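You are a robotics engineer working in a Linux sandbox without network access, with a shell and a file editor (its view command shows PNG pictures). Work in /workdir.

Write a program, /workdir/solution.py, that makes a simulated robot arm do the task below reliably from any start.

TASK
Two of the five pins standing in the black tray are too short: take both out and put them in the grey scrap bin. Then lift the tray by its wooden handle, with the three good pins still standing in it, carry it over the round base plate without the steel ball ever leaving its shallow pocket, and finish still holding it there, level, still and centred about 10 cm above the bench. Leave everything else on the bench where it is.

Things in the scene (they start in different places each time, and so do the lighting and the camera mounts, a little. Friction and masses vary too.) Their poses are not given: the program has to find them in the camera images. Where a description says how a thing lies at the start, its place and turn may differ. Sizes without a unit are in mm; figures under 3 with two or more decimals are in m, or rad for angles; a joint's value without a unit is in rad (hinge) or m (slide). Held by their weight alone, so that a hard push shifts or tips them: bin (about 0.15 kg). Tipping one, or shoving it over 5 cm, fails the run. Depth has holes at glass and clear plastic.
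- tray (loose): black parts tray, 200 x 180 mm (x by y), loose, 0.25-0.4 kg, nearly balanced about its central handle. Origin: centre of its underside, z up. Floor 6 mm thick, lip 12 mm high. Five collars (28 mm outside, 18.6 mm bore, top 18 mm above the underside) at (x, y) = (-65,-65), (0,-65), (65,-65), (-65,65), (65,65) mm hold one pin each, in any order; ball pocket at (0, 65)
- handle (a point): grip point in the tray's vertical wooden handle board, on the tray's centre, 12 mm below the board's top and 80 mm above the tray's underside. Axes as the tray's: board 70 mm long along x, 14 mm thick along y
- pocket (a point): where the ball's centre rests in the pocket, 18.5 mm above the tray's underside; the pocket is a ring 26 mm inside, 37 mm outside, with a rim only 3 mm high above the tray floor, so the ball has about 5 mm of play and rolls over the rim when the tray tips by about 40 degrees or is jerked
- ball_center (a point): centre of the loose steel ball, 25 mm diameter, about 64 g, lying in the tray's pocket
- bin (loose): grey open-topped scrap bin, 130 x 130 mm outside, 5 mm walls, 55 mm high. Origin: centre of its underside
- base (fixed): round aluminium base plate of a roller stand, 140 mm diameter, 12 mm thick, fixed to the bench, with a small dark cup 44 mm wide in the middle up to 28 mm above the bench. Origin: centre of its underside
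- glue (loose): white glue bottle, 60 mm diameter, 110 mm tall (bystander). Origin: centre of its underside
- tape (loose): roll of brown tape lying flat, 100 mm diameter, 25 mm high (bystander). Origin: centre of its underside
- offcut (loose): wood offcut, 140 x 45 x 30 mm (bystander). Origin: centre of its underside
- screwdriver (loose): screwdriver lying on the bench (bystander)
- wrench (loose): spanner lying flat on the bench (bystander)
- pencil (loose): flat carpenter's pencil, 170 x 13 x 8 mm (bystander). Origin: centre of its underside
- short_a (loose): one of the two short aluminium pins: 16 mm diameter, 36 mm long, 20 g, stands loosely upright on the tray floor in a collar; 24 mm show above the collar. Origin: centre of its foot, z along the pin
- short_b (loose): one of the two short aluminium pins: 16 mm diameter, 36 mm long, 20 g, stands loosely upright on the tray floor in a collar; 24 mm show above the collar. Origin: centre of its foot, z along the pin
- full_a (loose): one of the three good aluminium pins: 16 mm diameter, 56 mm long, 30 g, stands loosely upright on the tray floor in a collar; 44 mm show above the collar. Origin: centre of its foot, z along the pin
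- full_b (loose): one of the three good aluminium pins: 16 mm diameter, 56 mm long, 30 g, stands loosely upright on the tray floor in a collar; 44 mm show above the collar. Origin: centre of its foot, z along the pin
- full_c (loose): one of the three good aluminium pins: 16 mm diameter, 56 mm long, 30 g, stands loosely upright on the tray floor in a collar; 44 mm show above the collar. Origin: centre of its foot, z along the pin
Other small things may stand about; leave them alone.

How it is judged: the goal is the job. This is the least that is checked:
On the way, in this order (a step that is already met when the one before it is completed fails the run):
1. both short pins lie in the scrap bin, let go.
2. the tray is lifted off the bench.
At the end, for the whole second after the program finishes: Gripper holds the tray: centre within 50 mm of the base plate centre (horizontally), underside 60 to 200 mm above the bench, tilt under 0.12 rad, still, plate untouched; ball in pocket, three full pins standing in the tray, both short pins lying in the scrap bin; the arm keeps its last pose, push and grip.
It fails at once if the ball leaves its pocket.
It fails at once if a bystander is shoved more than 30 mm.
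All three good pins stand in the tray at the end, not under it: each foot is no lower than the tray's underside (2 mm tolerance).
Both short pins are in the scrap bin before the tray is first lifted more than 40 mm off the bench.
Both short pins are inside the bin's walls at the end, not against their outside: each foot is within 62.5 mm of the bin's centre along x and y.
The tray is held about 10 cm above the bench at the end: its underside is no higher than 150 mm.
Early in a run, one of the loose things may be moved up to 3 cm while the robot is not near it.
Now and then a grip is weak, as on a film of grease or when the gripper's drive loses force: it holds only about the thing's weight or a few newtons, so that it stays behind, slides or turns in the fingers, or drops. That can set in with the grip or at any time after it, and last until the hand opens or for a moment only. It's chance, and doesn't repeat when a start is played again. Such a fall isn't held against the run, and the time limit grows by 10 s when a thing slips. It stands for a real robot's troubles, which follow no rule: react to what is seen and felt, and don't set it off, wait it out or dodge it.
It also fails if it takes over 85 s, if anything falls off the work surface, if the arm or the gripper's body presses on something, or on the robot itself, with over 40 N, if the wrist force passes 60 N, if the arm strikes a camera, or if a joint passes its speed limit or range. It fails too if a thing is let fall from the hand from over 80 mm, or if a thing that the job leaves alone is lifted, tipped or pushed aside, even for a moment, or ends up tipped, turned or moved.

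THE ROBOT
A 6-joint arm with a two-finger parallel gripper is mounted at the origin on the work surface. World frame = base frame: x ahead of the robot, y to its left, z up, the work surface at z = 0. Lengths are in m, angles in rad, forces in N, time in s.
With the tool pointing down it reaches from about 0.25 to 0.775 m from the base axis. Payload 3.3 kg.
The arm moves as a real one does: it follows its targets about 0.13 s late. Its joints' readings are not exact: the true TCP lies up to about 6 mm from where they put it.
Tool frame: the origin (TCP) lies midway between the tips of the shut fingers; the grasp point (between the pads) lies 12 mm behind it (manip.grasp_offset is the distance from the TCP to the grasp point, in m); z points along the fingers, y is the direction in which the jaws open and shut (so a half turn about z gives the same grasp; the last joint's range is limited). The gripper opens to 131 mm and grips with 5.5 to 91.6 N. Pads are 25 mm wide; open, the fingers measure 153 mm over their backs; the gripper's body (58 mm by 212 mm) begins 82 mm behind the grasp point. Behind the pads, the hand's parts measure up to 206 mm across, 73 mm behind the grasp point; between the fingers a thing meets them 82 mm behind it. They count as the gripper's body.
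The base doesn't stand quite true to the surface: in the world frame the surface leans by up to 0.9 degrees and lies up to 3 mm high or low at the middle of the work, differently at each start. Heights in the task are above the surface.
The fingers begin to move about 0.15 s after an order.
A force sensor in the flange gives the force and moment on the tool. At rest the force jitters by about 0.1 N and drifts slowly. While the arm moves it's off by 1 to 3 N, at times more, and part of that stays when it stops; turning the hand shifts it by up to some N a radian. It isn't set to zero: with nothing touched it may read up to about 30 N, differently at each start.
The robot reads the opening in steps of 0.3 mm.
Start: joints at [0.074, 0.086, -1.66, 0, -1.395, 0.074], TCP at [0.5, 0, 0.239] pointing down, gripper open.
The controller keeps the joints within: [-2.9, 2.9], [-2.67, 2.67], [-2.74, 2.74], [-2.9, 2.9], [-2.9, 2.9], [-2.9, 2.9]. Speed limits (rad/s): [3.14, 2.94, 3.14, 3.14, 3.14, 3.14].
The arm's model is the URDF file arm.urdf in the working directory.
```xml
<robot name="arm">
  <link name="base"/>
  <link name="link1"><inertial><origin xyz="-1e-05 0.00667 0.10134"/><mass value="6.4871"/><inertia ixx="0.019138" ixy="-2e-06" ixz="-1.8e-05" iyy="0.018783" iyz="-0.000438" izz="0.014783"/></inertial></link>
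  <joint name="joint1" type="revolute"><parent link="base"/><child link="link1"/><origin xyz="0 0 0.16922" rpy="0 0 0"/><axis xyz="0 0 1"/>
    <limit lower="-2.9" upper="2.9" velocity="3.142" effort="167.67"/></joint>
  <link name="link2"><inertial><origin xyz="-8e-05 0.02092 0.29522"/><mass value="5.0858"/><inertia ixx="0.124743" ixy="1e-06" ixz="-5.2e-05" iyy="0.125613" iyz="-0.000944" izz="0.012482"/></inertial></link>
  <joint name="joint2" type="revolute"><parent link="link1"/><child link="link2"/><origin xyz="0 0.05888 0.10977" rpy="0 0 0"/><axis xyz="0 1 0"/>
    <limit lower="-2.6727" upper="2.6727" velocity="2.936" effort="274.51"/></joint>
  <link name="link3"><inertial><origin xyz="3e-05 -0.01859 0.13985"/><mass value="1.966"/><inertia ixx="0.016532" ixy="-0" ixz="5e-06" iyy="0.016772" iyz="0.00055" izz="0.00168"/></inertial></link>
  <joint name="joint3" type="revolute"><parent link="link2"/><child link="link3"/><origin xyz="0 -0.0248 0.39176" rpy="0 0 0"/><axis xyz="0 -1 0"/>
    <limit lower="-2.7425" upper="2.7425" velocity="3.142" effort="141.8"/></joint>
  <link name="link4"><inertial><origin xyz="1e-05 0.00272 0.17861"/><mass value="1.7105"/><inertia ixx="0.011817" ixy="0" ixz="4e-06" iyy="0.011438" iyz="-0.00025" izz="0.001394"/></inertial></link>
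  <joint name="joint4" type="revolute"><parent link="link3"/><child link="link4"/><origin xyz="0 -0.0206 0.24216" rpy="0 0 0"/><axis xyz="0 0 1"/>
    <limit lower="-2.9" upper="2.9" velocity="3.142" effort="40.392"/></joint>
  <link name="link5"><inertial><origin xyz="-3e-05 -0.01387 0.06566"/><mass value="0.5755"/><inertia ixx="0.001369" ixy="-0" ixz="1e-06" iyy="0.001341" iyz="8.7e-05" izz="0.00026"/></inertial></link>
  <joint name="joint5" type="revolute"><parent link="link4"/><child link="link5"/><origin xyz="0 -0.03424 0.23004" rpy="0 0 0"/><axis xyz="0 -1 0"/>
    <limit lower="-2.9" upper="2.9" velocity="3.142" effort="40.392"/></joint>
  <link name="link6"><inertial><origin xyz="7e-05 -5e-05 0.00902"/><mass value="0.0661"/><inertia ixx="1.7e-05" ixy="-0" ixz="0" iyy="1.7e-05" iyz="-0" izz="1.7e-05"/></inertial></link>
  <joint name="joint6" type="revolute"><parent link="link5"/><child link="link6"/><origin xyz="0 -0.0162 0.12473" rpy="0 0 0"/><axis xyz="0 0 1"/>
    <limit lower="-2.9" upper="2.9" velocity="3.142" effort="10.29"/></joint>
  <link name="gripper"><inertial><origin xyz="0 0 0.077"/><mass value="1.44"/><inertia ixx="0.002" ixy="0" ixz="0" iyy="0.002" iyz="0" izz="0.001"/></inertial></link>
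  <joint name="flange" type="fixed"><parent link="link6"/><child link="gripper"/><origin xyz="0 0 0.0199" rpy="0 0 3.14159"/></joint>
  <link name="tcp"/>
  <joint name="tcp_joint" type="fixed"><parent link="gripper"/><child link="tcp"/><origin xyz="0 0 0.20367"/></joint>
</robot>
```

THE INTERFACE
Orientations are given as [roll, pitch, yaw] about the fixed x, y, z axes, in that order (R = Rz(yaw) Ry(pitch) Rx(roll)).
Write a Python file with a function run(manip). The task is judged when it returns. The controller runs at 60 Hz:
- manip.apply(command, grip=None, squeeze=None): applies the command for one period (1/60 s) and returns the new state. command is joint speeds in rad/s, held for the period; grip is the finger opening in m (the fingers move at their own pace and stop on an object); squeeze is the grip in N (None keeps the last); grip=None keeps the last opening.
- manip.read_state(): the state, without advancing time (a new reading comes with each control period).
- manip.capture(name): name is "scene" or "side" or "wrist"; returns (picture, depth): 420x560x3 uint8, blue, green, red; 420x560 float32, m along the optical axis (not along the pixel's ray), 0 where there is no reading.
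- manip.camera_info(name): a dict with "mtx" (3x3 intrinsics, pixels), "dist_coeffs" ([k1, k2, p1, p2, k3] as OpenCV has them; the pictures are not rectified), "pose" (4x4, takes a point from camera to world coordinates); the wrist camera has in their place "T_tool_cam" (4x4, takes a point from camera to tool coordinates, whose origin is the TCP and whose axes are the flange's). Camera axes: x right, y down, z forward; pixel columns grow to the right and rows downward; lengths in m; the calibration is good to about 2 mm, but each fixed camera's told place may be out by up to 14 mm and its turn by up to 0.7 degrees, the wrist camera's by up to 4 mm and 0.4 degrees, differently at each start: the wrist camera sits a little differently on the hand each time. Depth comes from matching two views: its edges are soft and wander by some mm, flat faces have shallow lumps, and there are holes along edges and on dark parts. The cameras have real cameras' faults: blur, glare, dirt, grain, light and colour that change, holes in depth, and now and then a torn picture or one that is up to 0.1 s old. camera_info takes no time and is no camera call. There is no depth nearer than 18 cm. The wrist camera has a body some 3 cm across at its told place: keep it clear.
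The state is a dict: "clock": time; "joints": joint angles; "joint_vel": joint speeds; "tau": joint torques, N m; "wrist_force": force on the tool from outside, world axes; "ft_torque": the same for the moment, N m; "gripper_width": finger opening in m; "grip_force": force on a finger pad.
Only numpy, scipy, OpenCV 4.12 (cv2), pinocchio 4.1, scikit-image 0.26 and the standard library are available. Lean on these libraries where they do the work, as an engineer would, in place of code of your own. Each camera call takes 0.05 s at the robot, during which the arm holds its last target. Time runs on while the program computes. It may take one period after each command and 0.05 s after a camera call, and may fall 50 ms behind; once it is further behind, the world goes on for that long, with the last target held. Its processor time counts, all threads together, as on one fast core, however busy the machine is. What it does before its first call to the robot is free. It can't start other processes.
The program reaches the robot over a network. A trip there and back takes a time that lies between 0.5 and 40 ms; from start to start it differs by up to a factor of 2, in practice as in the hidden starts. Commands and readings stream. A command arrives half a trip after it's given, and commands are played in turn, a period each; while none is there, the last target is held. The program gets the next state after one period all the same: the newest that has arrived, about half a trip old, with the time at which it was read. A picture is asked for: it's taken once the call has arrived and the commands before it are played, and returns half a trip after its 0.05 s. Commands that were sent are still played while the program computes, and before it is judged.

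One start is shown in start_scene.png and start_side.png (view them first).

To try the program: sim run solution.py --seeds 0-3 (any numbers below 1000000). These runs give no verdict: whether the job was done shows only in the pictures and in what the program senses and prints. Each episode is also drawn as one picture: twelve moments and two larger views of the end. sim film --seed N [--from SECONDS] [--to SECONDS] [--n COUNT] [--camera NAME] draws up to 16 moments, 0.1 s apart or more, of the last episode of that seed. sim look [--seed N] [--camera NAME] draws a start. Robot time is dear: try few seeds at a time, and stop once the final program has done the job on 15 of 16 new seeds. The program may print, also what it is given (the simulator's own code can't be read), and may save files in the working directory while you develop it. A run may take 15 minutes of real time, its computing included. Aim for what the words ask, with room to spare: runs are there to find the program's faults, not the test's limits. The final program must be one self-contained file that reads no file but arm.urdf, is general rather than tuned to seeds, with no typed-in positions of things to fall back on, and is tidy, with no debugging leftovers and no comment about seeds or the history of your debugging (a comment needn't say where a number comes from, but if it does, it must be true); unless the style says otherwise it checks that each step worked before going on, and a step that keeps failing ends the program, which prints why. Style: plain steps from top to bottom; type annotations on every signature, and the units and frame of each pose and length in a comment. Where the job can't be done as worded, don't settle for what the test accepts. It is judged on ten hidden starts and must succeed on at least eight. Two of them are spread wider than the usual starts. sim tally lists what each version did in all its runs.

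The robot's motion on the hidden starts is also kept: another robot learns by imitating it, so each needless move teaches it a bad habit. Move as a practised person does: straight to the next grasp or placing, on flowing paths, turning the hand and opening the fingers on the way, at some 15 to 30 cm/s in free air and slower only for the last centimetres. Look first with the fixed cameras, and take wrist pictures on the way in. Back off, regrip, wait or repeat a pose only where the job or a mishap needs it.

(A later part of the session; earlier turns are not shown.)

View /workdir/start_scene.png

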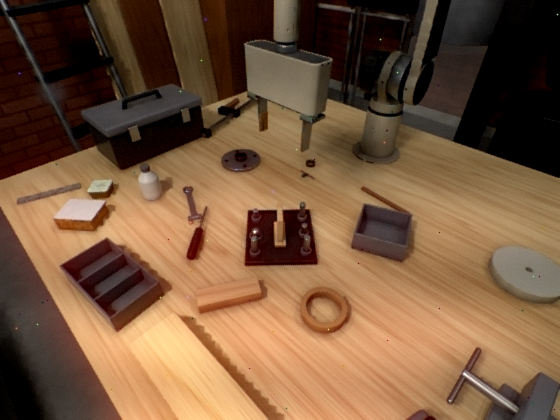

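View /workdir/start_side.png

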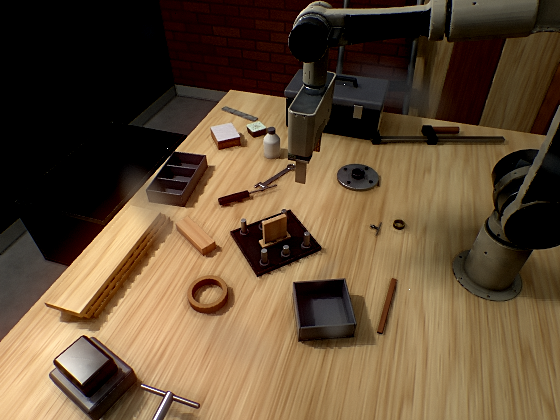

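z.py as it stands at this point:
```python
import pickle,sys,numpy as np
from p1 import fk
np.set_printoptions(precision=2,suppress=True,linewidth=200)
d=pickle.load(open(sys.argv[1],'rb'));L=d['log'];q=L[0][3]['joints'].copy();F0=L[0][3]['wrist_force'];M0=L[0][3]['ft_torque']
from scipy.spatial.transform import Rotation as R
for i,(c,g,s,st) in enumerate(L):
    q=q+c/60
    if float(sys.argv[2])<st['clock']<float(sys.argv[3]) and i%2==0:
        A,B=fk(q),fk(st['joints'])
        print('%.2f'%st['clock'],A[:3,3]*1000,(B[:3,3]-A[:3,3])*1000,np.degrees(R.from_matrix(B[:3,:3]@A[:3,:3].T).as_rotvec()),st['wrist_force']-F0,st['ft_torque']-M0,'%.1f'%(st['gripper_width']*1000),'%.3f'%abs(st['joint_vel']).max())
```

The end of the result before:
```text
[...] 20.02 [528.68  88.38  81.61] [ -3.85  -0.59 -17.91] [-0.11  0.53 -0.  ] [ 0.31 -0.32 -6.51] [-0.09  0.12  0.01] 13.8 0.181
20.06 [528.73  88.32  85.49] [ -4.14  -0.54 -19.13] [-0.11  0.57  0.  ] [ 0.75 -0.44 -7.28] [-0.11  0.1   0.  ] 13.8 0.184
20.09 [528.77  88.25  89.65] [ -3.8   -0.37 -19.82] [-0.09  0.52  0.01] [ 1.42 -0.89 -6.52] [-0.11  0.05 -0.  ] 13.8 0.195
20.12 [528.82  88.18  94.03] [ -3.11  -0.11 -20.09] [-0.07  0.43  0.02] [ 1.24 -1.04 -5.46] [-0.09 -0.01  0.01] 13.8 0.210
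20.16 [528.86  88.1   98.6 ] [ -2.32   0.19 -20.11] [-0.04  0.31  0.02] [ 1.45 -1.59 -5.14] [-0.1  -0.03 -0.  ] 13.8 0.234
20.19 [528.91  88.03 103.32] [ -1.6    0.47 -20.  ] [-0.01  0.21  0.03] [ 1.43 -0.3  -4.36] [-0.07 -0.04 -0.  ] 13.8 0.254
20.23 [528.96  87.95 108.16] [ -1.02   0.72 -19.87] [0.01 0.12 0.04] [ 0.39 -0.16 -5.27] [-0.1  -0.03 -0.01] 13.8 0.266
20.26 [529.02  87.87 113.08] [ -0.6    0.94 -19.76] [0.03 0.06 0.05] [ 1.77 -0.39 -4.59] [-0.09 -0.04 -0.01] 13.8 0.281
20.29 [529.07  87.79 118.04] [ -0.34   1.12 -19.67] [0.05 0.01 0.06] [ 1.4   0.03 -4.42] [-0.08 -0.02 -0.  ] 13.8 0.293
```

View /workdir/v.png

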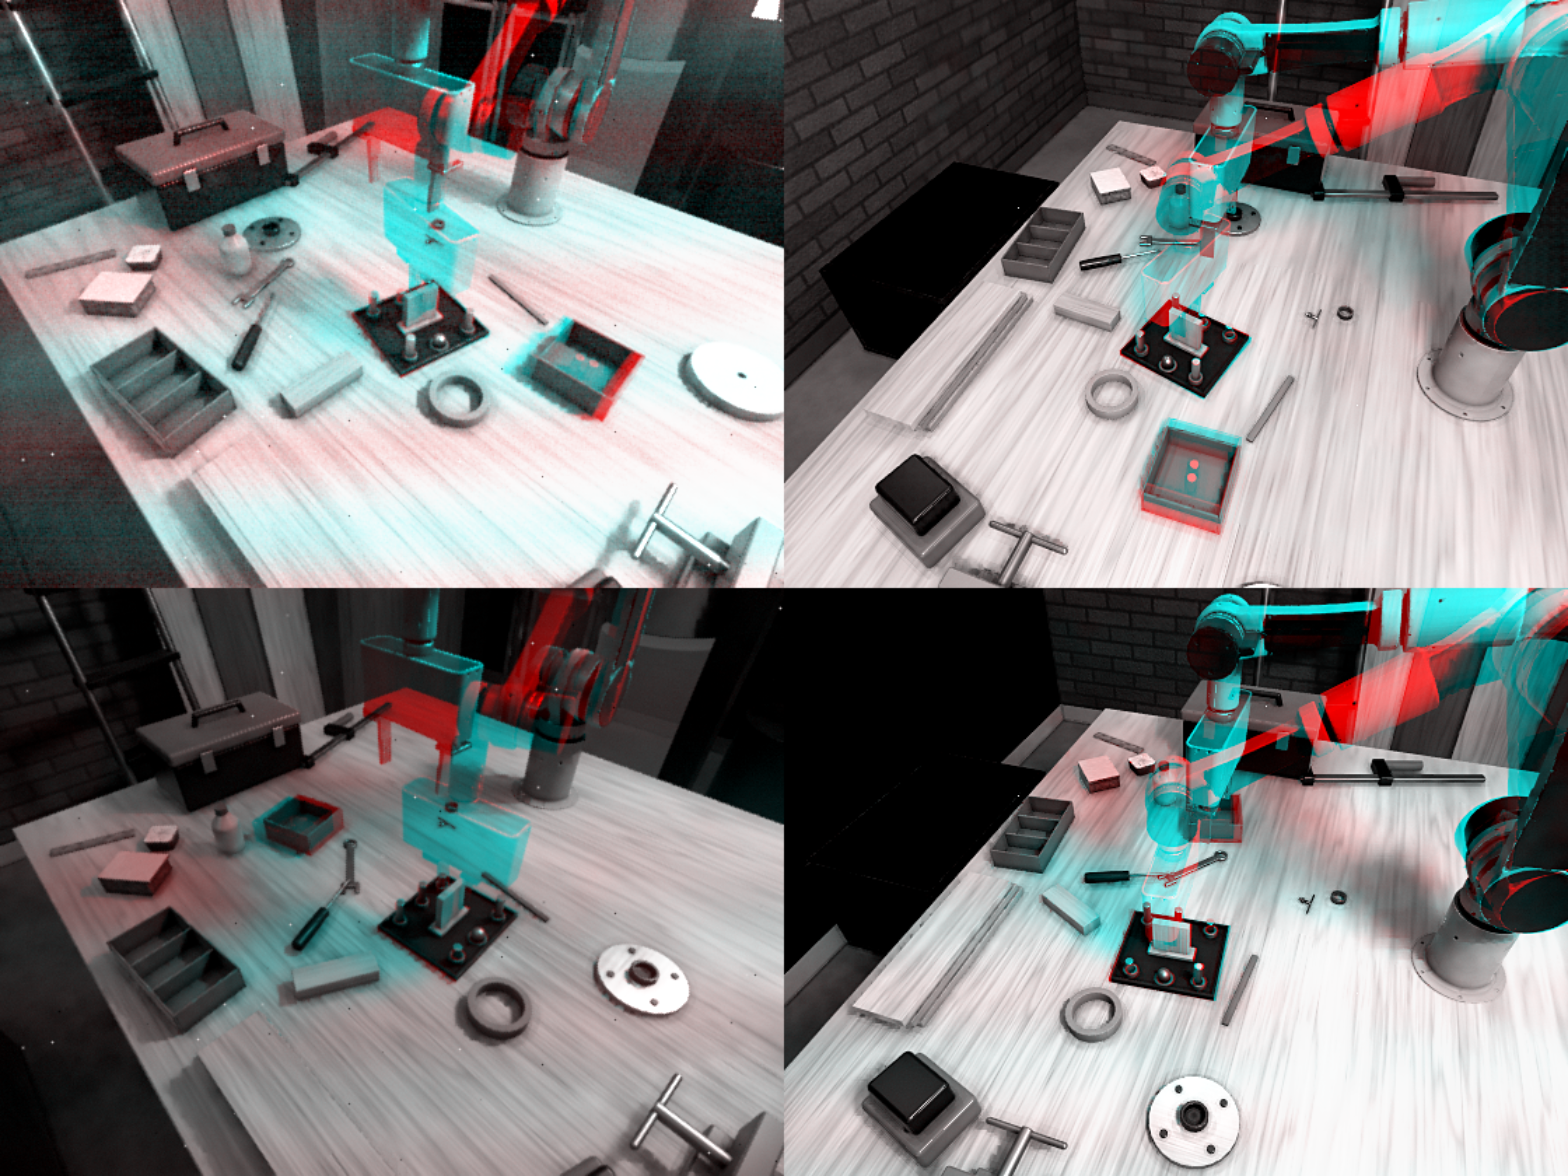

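```bash
cd /workdir; cat > z2.py <<'E'
import pickle,sys,numpy as np
np.set_printoptions(precision=1,suppress=True,linewidth=200)
d=pickle.load(open(sys.argv[1],'rb'));L=d['log']
Q=L[0][3]['joints']+np.cumsum([l[0] for l in L],0)/60
for i,(c,g,s,st) in enumerate(L):
    if float(sys.argv[2])<st['clock']<float(sys.argv[3]) and i%3==0:
        print('%.2f'%st['clock'],(st['joints']-Q[i-9])*1000,c*1000,st['joint_vel']*1000,st['tau'])
E
python3 z2.py rec/214548865.pkl 3.3 4.6; echo;python3 z2.py rec/214547042.pkl 3.5 4.5; python3 z.py rec/214547042.pkl 3.5 4.2 | cut -c1-110
```

```text
3.34 [-1.3 -1.8  0.7 -0.2 -0.7  0.1] [ 0.  0.  0. -0. -0.  0.] [ 7.   2.2 -0.4 -0.   9.1 -2. ] [  6.8 -11.9   9.4   0.6   1.9  -0.3]
3.39 [-0.9 -1.7  0.8 -0.2 -0.4  0.1] [ 0. -0.  0. -0.  0.  0.] [ 4.7  1.7 -1.   1.5  7.7 -3.6] [  6.8 -10.7   9.3   0.6   1.9  -0.3]
3.44 [-0.6 -1.7  0.8 -0.2 -0.2  0. ] [-0. -0.  0.  0. -0.  0.] [ 5.5 -1.3 -0.5 -1.3  0.5 -1.2] [  6.7 -10.2   9.2   0.6   1.9  -0.4]
3.49 [-0.4 -1.6  0.8 -0.2 -0.1  0. ] [-0. -0.  0.  0. -0. -0.] [ 1.6  4.1  2.4  1.  -2.2 -2.1] [  6.8 -10.1   9.1   0.6   1.9  -0.4]
3.54 [-0.3 -1.4  0.8 -0.2 -0.1  0. ] [ 0. -0.  0. -0.  0.  0.] [ 2.   1.8  0.3  1.2 -0.1  1.9] [  6.8 -10.3   9.    0.6   1.9  -0.3]
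3.59 [-0.2 -1.3  0.8 -0.2 -0.1  0. ] [-0. -0.  0.  0. -0.  0.] [-2.   1.6  0.6  1.1 -4.   1.5] [  7.3 -10.    8.9   0.6   2.   -0.4]
3.64 [-0.2 -1.2  0.8 -0.2 -0.1  0. ] [-0.  -1.1  0.4 -0.  -1.5  0. ] [ 1.8  2.2  0.2  3.3  0.7 -0.7] [ 7.4 -8.8  8.8  0.6  2.  -0.4]
3.69 [-0.2 -1.2  0.8 -0.2 -0.1  0. ] [ -0.2  -8.1   2.8  -0.2 -10.9   0.1] [ 2.5 -1.3 -1.3  0.5  1.3 -0.9] [ 7.5 -8.4  8.7  0.6  2.  -0.4]
3.74 [-0.2 -1.2  0.8 -0.2 -0.1  0. ] [ -0.6 -24.3   8.4  -0.6 -32.7   0.4] [ 2.7 -1.3 -0.9  5.  -0.3  1.5] [ 7.6 -8.8  8.7  0.6  1.9 -0.4]
3.79 [-0.2 -1.2  0.8 -0.2 -0.1  0. ] [ -1.1 -48.9  17.1  -1.1 -66.    0.7] [ 0.7  2.3 -0.5  0.4  2.3 -1.4] [  7.5 -11.8   9.2   0.6   1.6  -0.3]
3.84 [-0.2 -0.9  0.7 -0.2  0.3  0. ] [  -1.9  -82.2   29.5   -1.9 -111.7    1.2] [ 1.2 -2.3  2.1 -0.2  0.2 -2.3] [  7.4 -18.7  10.2   0.6   0.7  -0.4]
3.89 [-0.2 -0.   0.4 -0.2  1.5  0. ] [  -3.  -129.8   48.4   -2.9 -178.2    1.9] [-0.8 -1.2 -0.   2.  -0.4 -0.8] [  7.2 -31.2  12.2   0.6  -1.   -0.3]
3.94 [-0.1  1.8 -0.4 -0.1  3.4 -0. ] [  -4.5 -191.    75.6   -4.2 -266.6    2.7] [  2.1 -19.3  -0.1   2.4 -61.6  -4.9] [  6.9 -45.8  15.8   0.6  -3.   -0.3]
3.99 [-0.1  2.9 -1.6 -0.   2.  -0.1] [  -6.2 -257.3  110.8   -5.6 -368.1    3.5] [   1.9  -81.6   -1.1    2.8 -171.4   -2.2] [  6.5 -54.7  22.4   0.5  -3.1  -0.3]
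4.04 [ 0.1  2.6 -3.   0.2 -1.4 -0.1] [  -7.9 -316.5  151.8   -6.7 -468.3    4.1] [  -1.4 -158.7   36.9    0.6 -264.7    1.6] [  5.8 -58.   27.4   0.3  -3.1  -0.2]
4.09 [ 0.3  1.1 -3.   0.3 -5.  -0.3] [  -9.3 -357.9  194.7   -7.3 -552.6    4.3] [   1.4 -237.2   94.5   -4.  -348.5   -0.1] [  4.8 -56.4  27.9   0.1  -2.9  -0.2]
4.14 [ 0.5 -0.6 -1.9  0.6 -7.8 -0.4] [ -10.3 -374.4  234.    -7.4 -608.4    4.2] [   3.  -294.   140.8   -0.6 -429.4    1.9] [  3.7 -51.5  26.9  -0.1  -2.7  -0.1]
4.19 [ 0.9 -1.7 -0.9  0.9 -9.  -0.6] [ -10.7 -367.2  265.    -7.  -632.3    3.8] [  -0.  -339.8  175.6    4.2 -496.6    1.7] [  2.5 -47.9  26.9  -0.3  -2.8  -0. ]
4.24 [ 1.4 -2.1 -0.1  1.2 -9.1 -0.8] [ -10.8 -346.2  288.3   -6.4 -634.6    3.3] [   0.8 -366.3  213.3    2.  -558.5   -1.6] [  1.2 -43.4  27.   -0.5  -2.7   0.1]
4.29 [ 1.9 -2.1  0.4  1.6 -8.6 -1. ] [ -10.8 -322.4  309.4   -5.8 -631.8    2.8] [  -0.3 -372.7  247.4   -1.5 -596.9   -0.9] [ -0.1 -38.6  26.9  -0.7  -2.6   0.1]
4.34 [ 2.4 -2.   0.7  2.  -7.7 -1.2] [ -10.8 -298.6  330.1   -5.3 -628.8    2.4] [   0.8 -364.9  277.8   -0.9 -614.3    0.8] [ -1.4 -34.5  26.7  -0.9  -2.5   0.2]
4.39 [ 2.9 -2.   1.   2.3 -7.  -1.4] [ -10.8 -274.9  350.6   -4.7 -625.5    2. ] [  -1.3 -343.3  297.9    1.9 -627.4   -0. ] [ -2.7 -31.9  26.6  -1.1  -2.5   0.2]
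4.44 [ 3.5 -2.1  1.3  2.6 -6.6 -1.6] [ -10.8 -251.3  370.8   -4.2 -622.2    1.6] [   0.6 -319.2  324.    -0.5 -625.3    2.8] [ -4.  -30.6  26.8  -1.3  -2.4   0.3]
4.49 [ 4.  -2.   1.6  2.9 -6.4 -1.7] [ -10.8 -227.8  390.8   -3.8 -618.7    1.3] [  -2.1 -291.5  338.8    0.6 -625.3    0.1] [ -5.3 -30.   27.1  -1.4  -2.4   0.4]
4.54 [ 4.5 -1.8  1.9  3.1 -6.3 -1.7] [  -6.6 -203.4  407.7   -3.3 -611.1    5.1] [  -0.4 -265.8  359.1   -2.2 -623.    10.7] [ -6.6 -29.7  27.5  -1.5  -2.4   0.4]
4.59 [ 5.1 -1.5  2.1  3.4 -6.2 -1.6] [  22.7 -173.5  405.8   -2.5 -578.8   33.6] [  -3.8 -243.5  379.    -0.7 -616.7    4. ] [ -7.6 -29.3  27.7  -1.7  -2.4   0.4]

3.52 [-0.7 -1.5  0.8  0.3 -0.1  0. ] [ 0.  0.  0. -0.  0.  0.] [ 2.4  1.2  1.4 -2.3 -0.9 -1.7] [  1.3 -10.8   9.1  -2.1   1.9  -0.4]
3.58 [-0.7 -1.4  0.8  0.2 -0.   0. ] [-0. -0.  0.  0. -0. -0.] [-2.8  5.3  0.6  0.8  1.3  1.7] [  1.6 -11.6   9.   -2.1   1.9  -0.4]
3.62 [-0.7 -1.3  0.9  0.2 -0.   0. ] [-0.  -1.1  0.4 -0.  -1.5  0. ] [ 0.5  0.   1.8 -1.4 -2.8 -1.4] [  1.9 -10.8   8.8  -2.2   1.9  -0.4]
3.67 [-0.7 -1.3  0.9  0.2 -0.   0. ] [ -0.1  -7.6   2.9  -0.1 -10.5   0. ] [ 1.  -1.8  1.1 -1.8  0.1  0.1] [  2.2 -10.    8.7  -2.2   1.9  -0.4]
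3.73 [-0.7 -1.3  0.9  0.2 -0.   0. ] [ -0.2 -22.8   8.6  -0.2 -31.3   0.1] [-0.5 -0.6  3.8 -0.4  0.5 -0.4] [  2.2 -11.    8.9  -2.2   1.9  -0.4]
3.77 [-0.7 -1.2  0.9  0.2  0.   0. ] [ -0.5 -45.8  17.4  -0.5 -63.2   0.3] [ 1.7 -1.6  1.   1.8 -2.9  0.7] [  2.2 -14.3   9.4  -2.2   1.4  -0.4]
3.83 [-0.7 -1.   0.8  0.2  0.3  0. ] [  -0.8  -77.    30.    -0.8 -107.     0.5] [-1.2  0.4  1.7 -0.6  1.2 -2.2] [  2.1 -21.6  10.6  -2.2   0.5  -0.4]
3.88 [-0.7 -0.1  0.5  0.2  1.5  0. ] [  -1.3 -121.6   49.3   -1.2 -170.8    0.8] [ 2.5 -1.4  2.8 -1.3 -0.5  0.5] [  2.  -34.3  12.9  -2.2  -1.3  -0.3]
3.92 [-0.7  1.4 -0.3  0.3  3.2  0. ] [  -1.9 -178.9   76.8   -1.7 -255.6    1.1] [  1.3 -19.7  -1.3   1.4 -69.6  -2.1] [  2.  -48.2  16.9  -2.3  -3.2  -0.3]
3.98 [-0.6  2.2 -1.6  0.2  1.  -0. ] [  -2.6 -241.   112.2   -2.3 -353.3    1.4] [   4.4  -83.     2.    -3.6 -182.8    1.7] [  2.1 -56.9  23.7  -2.2  -3.2  -0.3]
4.03 [-0.6  1.5 -2.7  0.1 -3.2 -0. ] [  -3.4 -296.6  153.3   -2.8 -449.9    1.7] [  -0.8 -157.3   45.7    0.3 -276.3    1.4] [  2.  -59.7  28.1  -2.3  -3.   -0.3]
4.08 [-0.5 -0.4 -2.2  0.1 -7.6 -0.1] [  -4.  -335.5  196.1   -3.  -531.7    1.8] [  -0.7 -235.3  105.5   -4.1 -348.1    2.8] [  1.8 -57.8  28.4  -2.4  -2.8  -0.3]
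4.12 [ -0.4  -2.6  -0.7   0.2 -10.9  -0.2] [  -4.4 -351.2  235.1   -3.1 -586.3    1.8] [   3.3 -290.9  148.5   -0.9 -420.6    0.2] [  1.3 -52.5  27.2  -2.4  -2.6  -0.2]
4.17 [ -0.2  -4.1   0.8   0.1 -12.7  -0.2] [  -4.5 -344.7  265.8   -3.  -610.5    1.7] [   2.1 -327.4  189.    -7.7 -488.4   -4.1] [  0.8 -48.6  27.1  -2.3  -2.8  -0.2]
4.22 [ -0.   -4.7   1.9  -0.1 -13.3  -0.3] [  -4.6 -325.1  288.8   -2.7 -613.9    1.5] [  -1.9 -346.2  218.9   -5.3 -548.4   -0.8] [  0.2 -44.3  27.1  -2.2  -2.7  -0.2]
4.28 [  0.2  -4.8   2.7  -0.1 -13.1  -0.4] [  -4.6 -302.9  309.6   -2.5 -612.5    1.3] [  -1.1 -349.1  250.6   -4.9 -579.5   -1.4] [ -0.3 -39.8  27.   -2.2  -2.5  -0.2]
4.33 [  0.4  -4.7   3.2  -0.1 -12.5  -0.5] [  -4.6 -280.7  330.2   -2.3 -610.9    1.1] [   1.8 -337.2  278.4   -6.5 -598.3    1.9] [ -0.9 -36.3  26.8  -2.2  -2.5  -0.1]
4.38 [  0.6  -4.5   3.7  -0.1 -11.9  -0.6] [  -4.6 -258.4  350.6   -2.  -609.     1. ] [   2.2 -316.1  297.5   -4.  -603.7    0.1] [ -1.4 -34.1  26.8  -2.3  -2.4  -0.1]
4.42 [  0.9  -4.4   4.2  -0.1 -11.5  -0.7] [  -4.6 -236.2  370.8   -1.8 -607.     0.9] [  -1.1 -295.2  323.9   -3.3 -605.8   -0.9] [ -1.9 -33.   27.   -2.2  -2.4  -0.1]
4.47 [  1.1  -4.1   4.7  -0.1 -11.4  -0.7] [  -4.5 -214.1  390.9   -1.6 -605.     0.7] [   0.7 -271.3  341.1   -1.  -604.2   -0.7] [ -2.5 -32.5  27.3  -2.2  -2.4  -0. ]
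3.51 [473.57  71.01  23.12] [ 0.89 -0.05  1.02] [ 0.04 -0.12 -0.05] [0.62 1.2  0.29] [-0.01 -0.03  0.01] 25.2 
3.54 [473.57  71.01  23.12] [ 0.9  -0.06  1.02] [ 0.04 -0.13 -0.05] [0.79 1.07 0.04] [-0.01 -0.02  0.02] 18.1 
3.58 [473.57  71.01  23.12] [ 0.89 -0.07  0.98] [ 0.04 -0.12 -0.05] [0.97 1.26 1.74] [ 0.09 -0.    0.01] 15.3 
3.61 [473.57  71.01  23.12] [ 0.89 -0.08  0.94] [ 0.04 -0.12 -0.05] [0.89 1.73 4.8 ] [ 0.12 -0.01  0.02] 15.3 
3.64 [473.57  71.01  23.16] [ 0.89 -0.08  0.89] [ 0.04 -0.12 -0.05] [1.28 1.75 6.01] [ 0.13 -0.02  0.01] 15.3 
3.67 [473.57  71.01  23.29] [ 0.89 -0.08  0.76] [ 0.04 -0.12 -0.05] [1.02 1.4  6.39] [ 0.13 -0.01  0.02] 15.3 
3.71 [473.58  71.01  23.58] [ 0.88 -0.08  0.47] [ 0.04 -0.12 -0.05] [1.15 1.75 5.96] [ 0.13 -0.02  0.01] 15.3 
3.74 [473.59  71.01  24.13] [ 0.87 -0.07 -0.08] [ 0.04 -0.12 -0.05] [1.02 1.72 6.29] [ 0.13 -0.02  0.  ] 15.3 
3.77 [473.61  71.    25.  ] [ 0.85 -0.07 -0.95] [ 0.04 -0.12 -0.05] [1.05 1.51 6.41] [ 0.13 -0.01  0.01] 15.3 
3.81 [473.64  71.    26.27] [ 0.82 -0.07 -2.22] [ 0.04 -0.12 -0.05] [0.74 1.65 6.07] [ 0.13 -0.01  0.01] 15.3 
3.84 [473.68  70.99  28.04] [ 0.78 -0.06 -3.99] [ 0.04 -0.12 -0.05] [1.02 1.45 6.35] [ 0.12 -0.01  0.02] 15.3 
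3.88 [473.73  70.99  30.45] [ 0.72 -0.05 -6.4 ] [ 0.04 -0.12 -0.05] [1.13 2.01 6.24] [ 0.13 -0.02  0.02] 15.3 
3.91 [473.81  70.98  33.66] [ 0.61 -0.05 -9.58] [ 0.04 -0.11 -0.05] [1.75 1.74 2.81] [ 0.12 -0.18  0.01] 15.3 
3.94 [473.9   70.96  37.78] [ -0.15  -0.18 -13.35] [ 0.01 -0.02 -0.05] [ 1.53  1.05 -1.65] [ 0.02 -0.12  0.01]
3.98 [474.01  70.95  42.89] [ -1.52  -0.46 -17.47] [-0.03  0.16 -0.04] [ 2.05  1.45 -2.54] [ 0.05 -0.41  0.01]
4.01 [474.15  70.93  48.99] [ -2.95  -0.77 -21.64] [-0.07  0.34 -0.03] [ 0.94  1.53 -2.95] [ 0.04 -0.22  0.01]
4.04 [474.31  70.91  56.03] [ -4.01  -0.93 -25.52] [-0.1   0.47 -0.03] [ 1.28  2.11 -2.61] [ 0.12 -0.23  0.01]
4.08 [474.49  70.88  63.9 ] [ -4.43  -0.94 -28.87] [-0.11  0.53 -0.02] [ 1.04  1.92 -2.58] [ 0.09 -0.18  0.01]
4.11 [474.68  70.86  72.42] [ -4.41  -0.85 -31.7 ] [-0.1   0.52 -0.02] [ 1.56  1.19 -1.84] [-0.   -0.02  0.01]
4.14 [474.89  70.83  81.4 ] [ -4.16  -0.71 -34.05] [-0.09  0.49 -0.01] [ 1.34  1.93 -0.74] [ 0.   -0.03  0.01]
4.17 [475.1   70.8   90.62] [ -3.82  -0.6  -35.88] [-0.09  0.44  0.01] [ 1.2   0.77 -0.94] [ 0.   -0.04  0.01]
```

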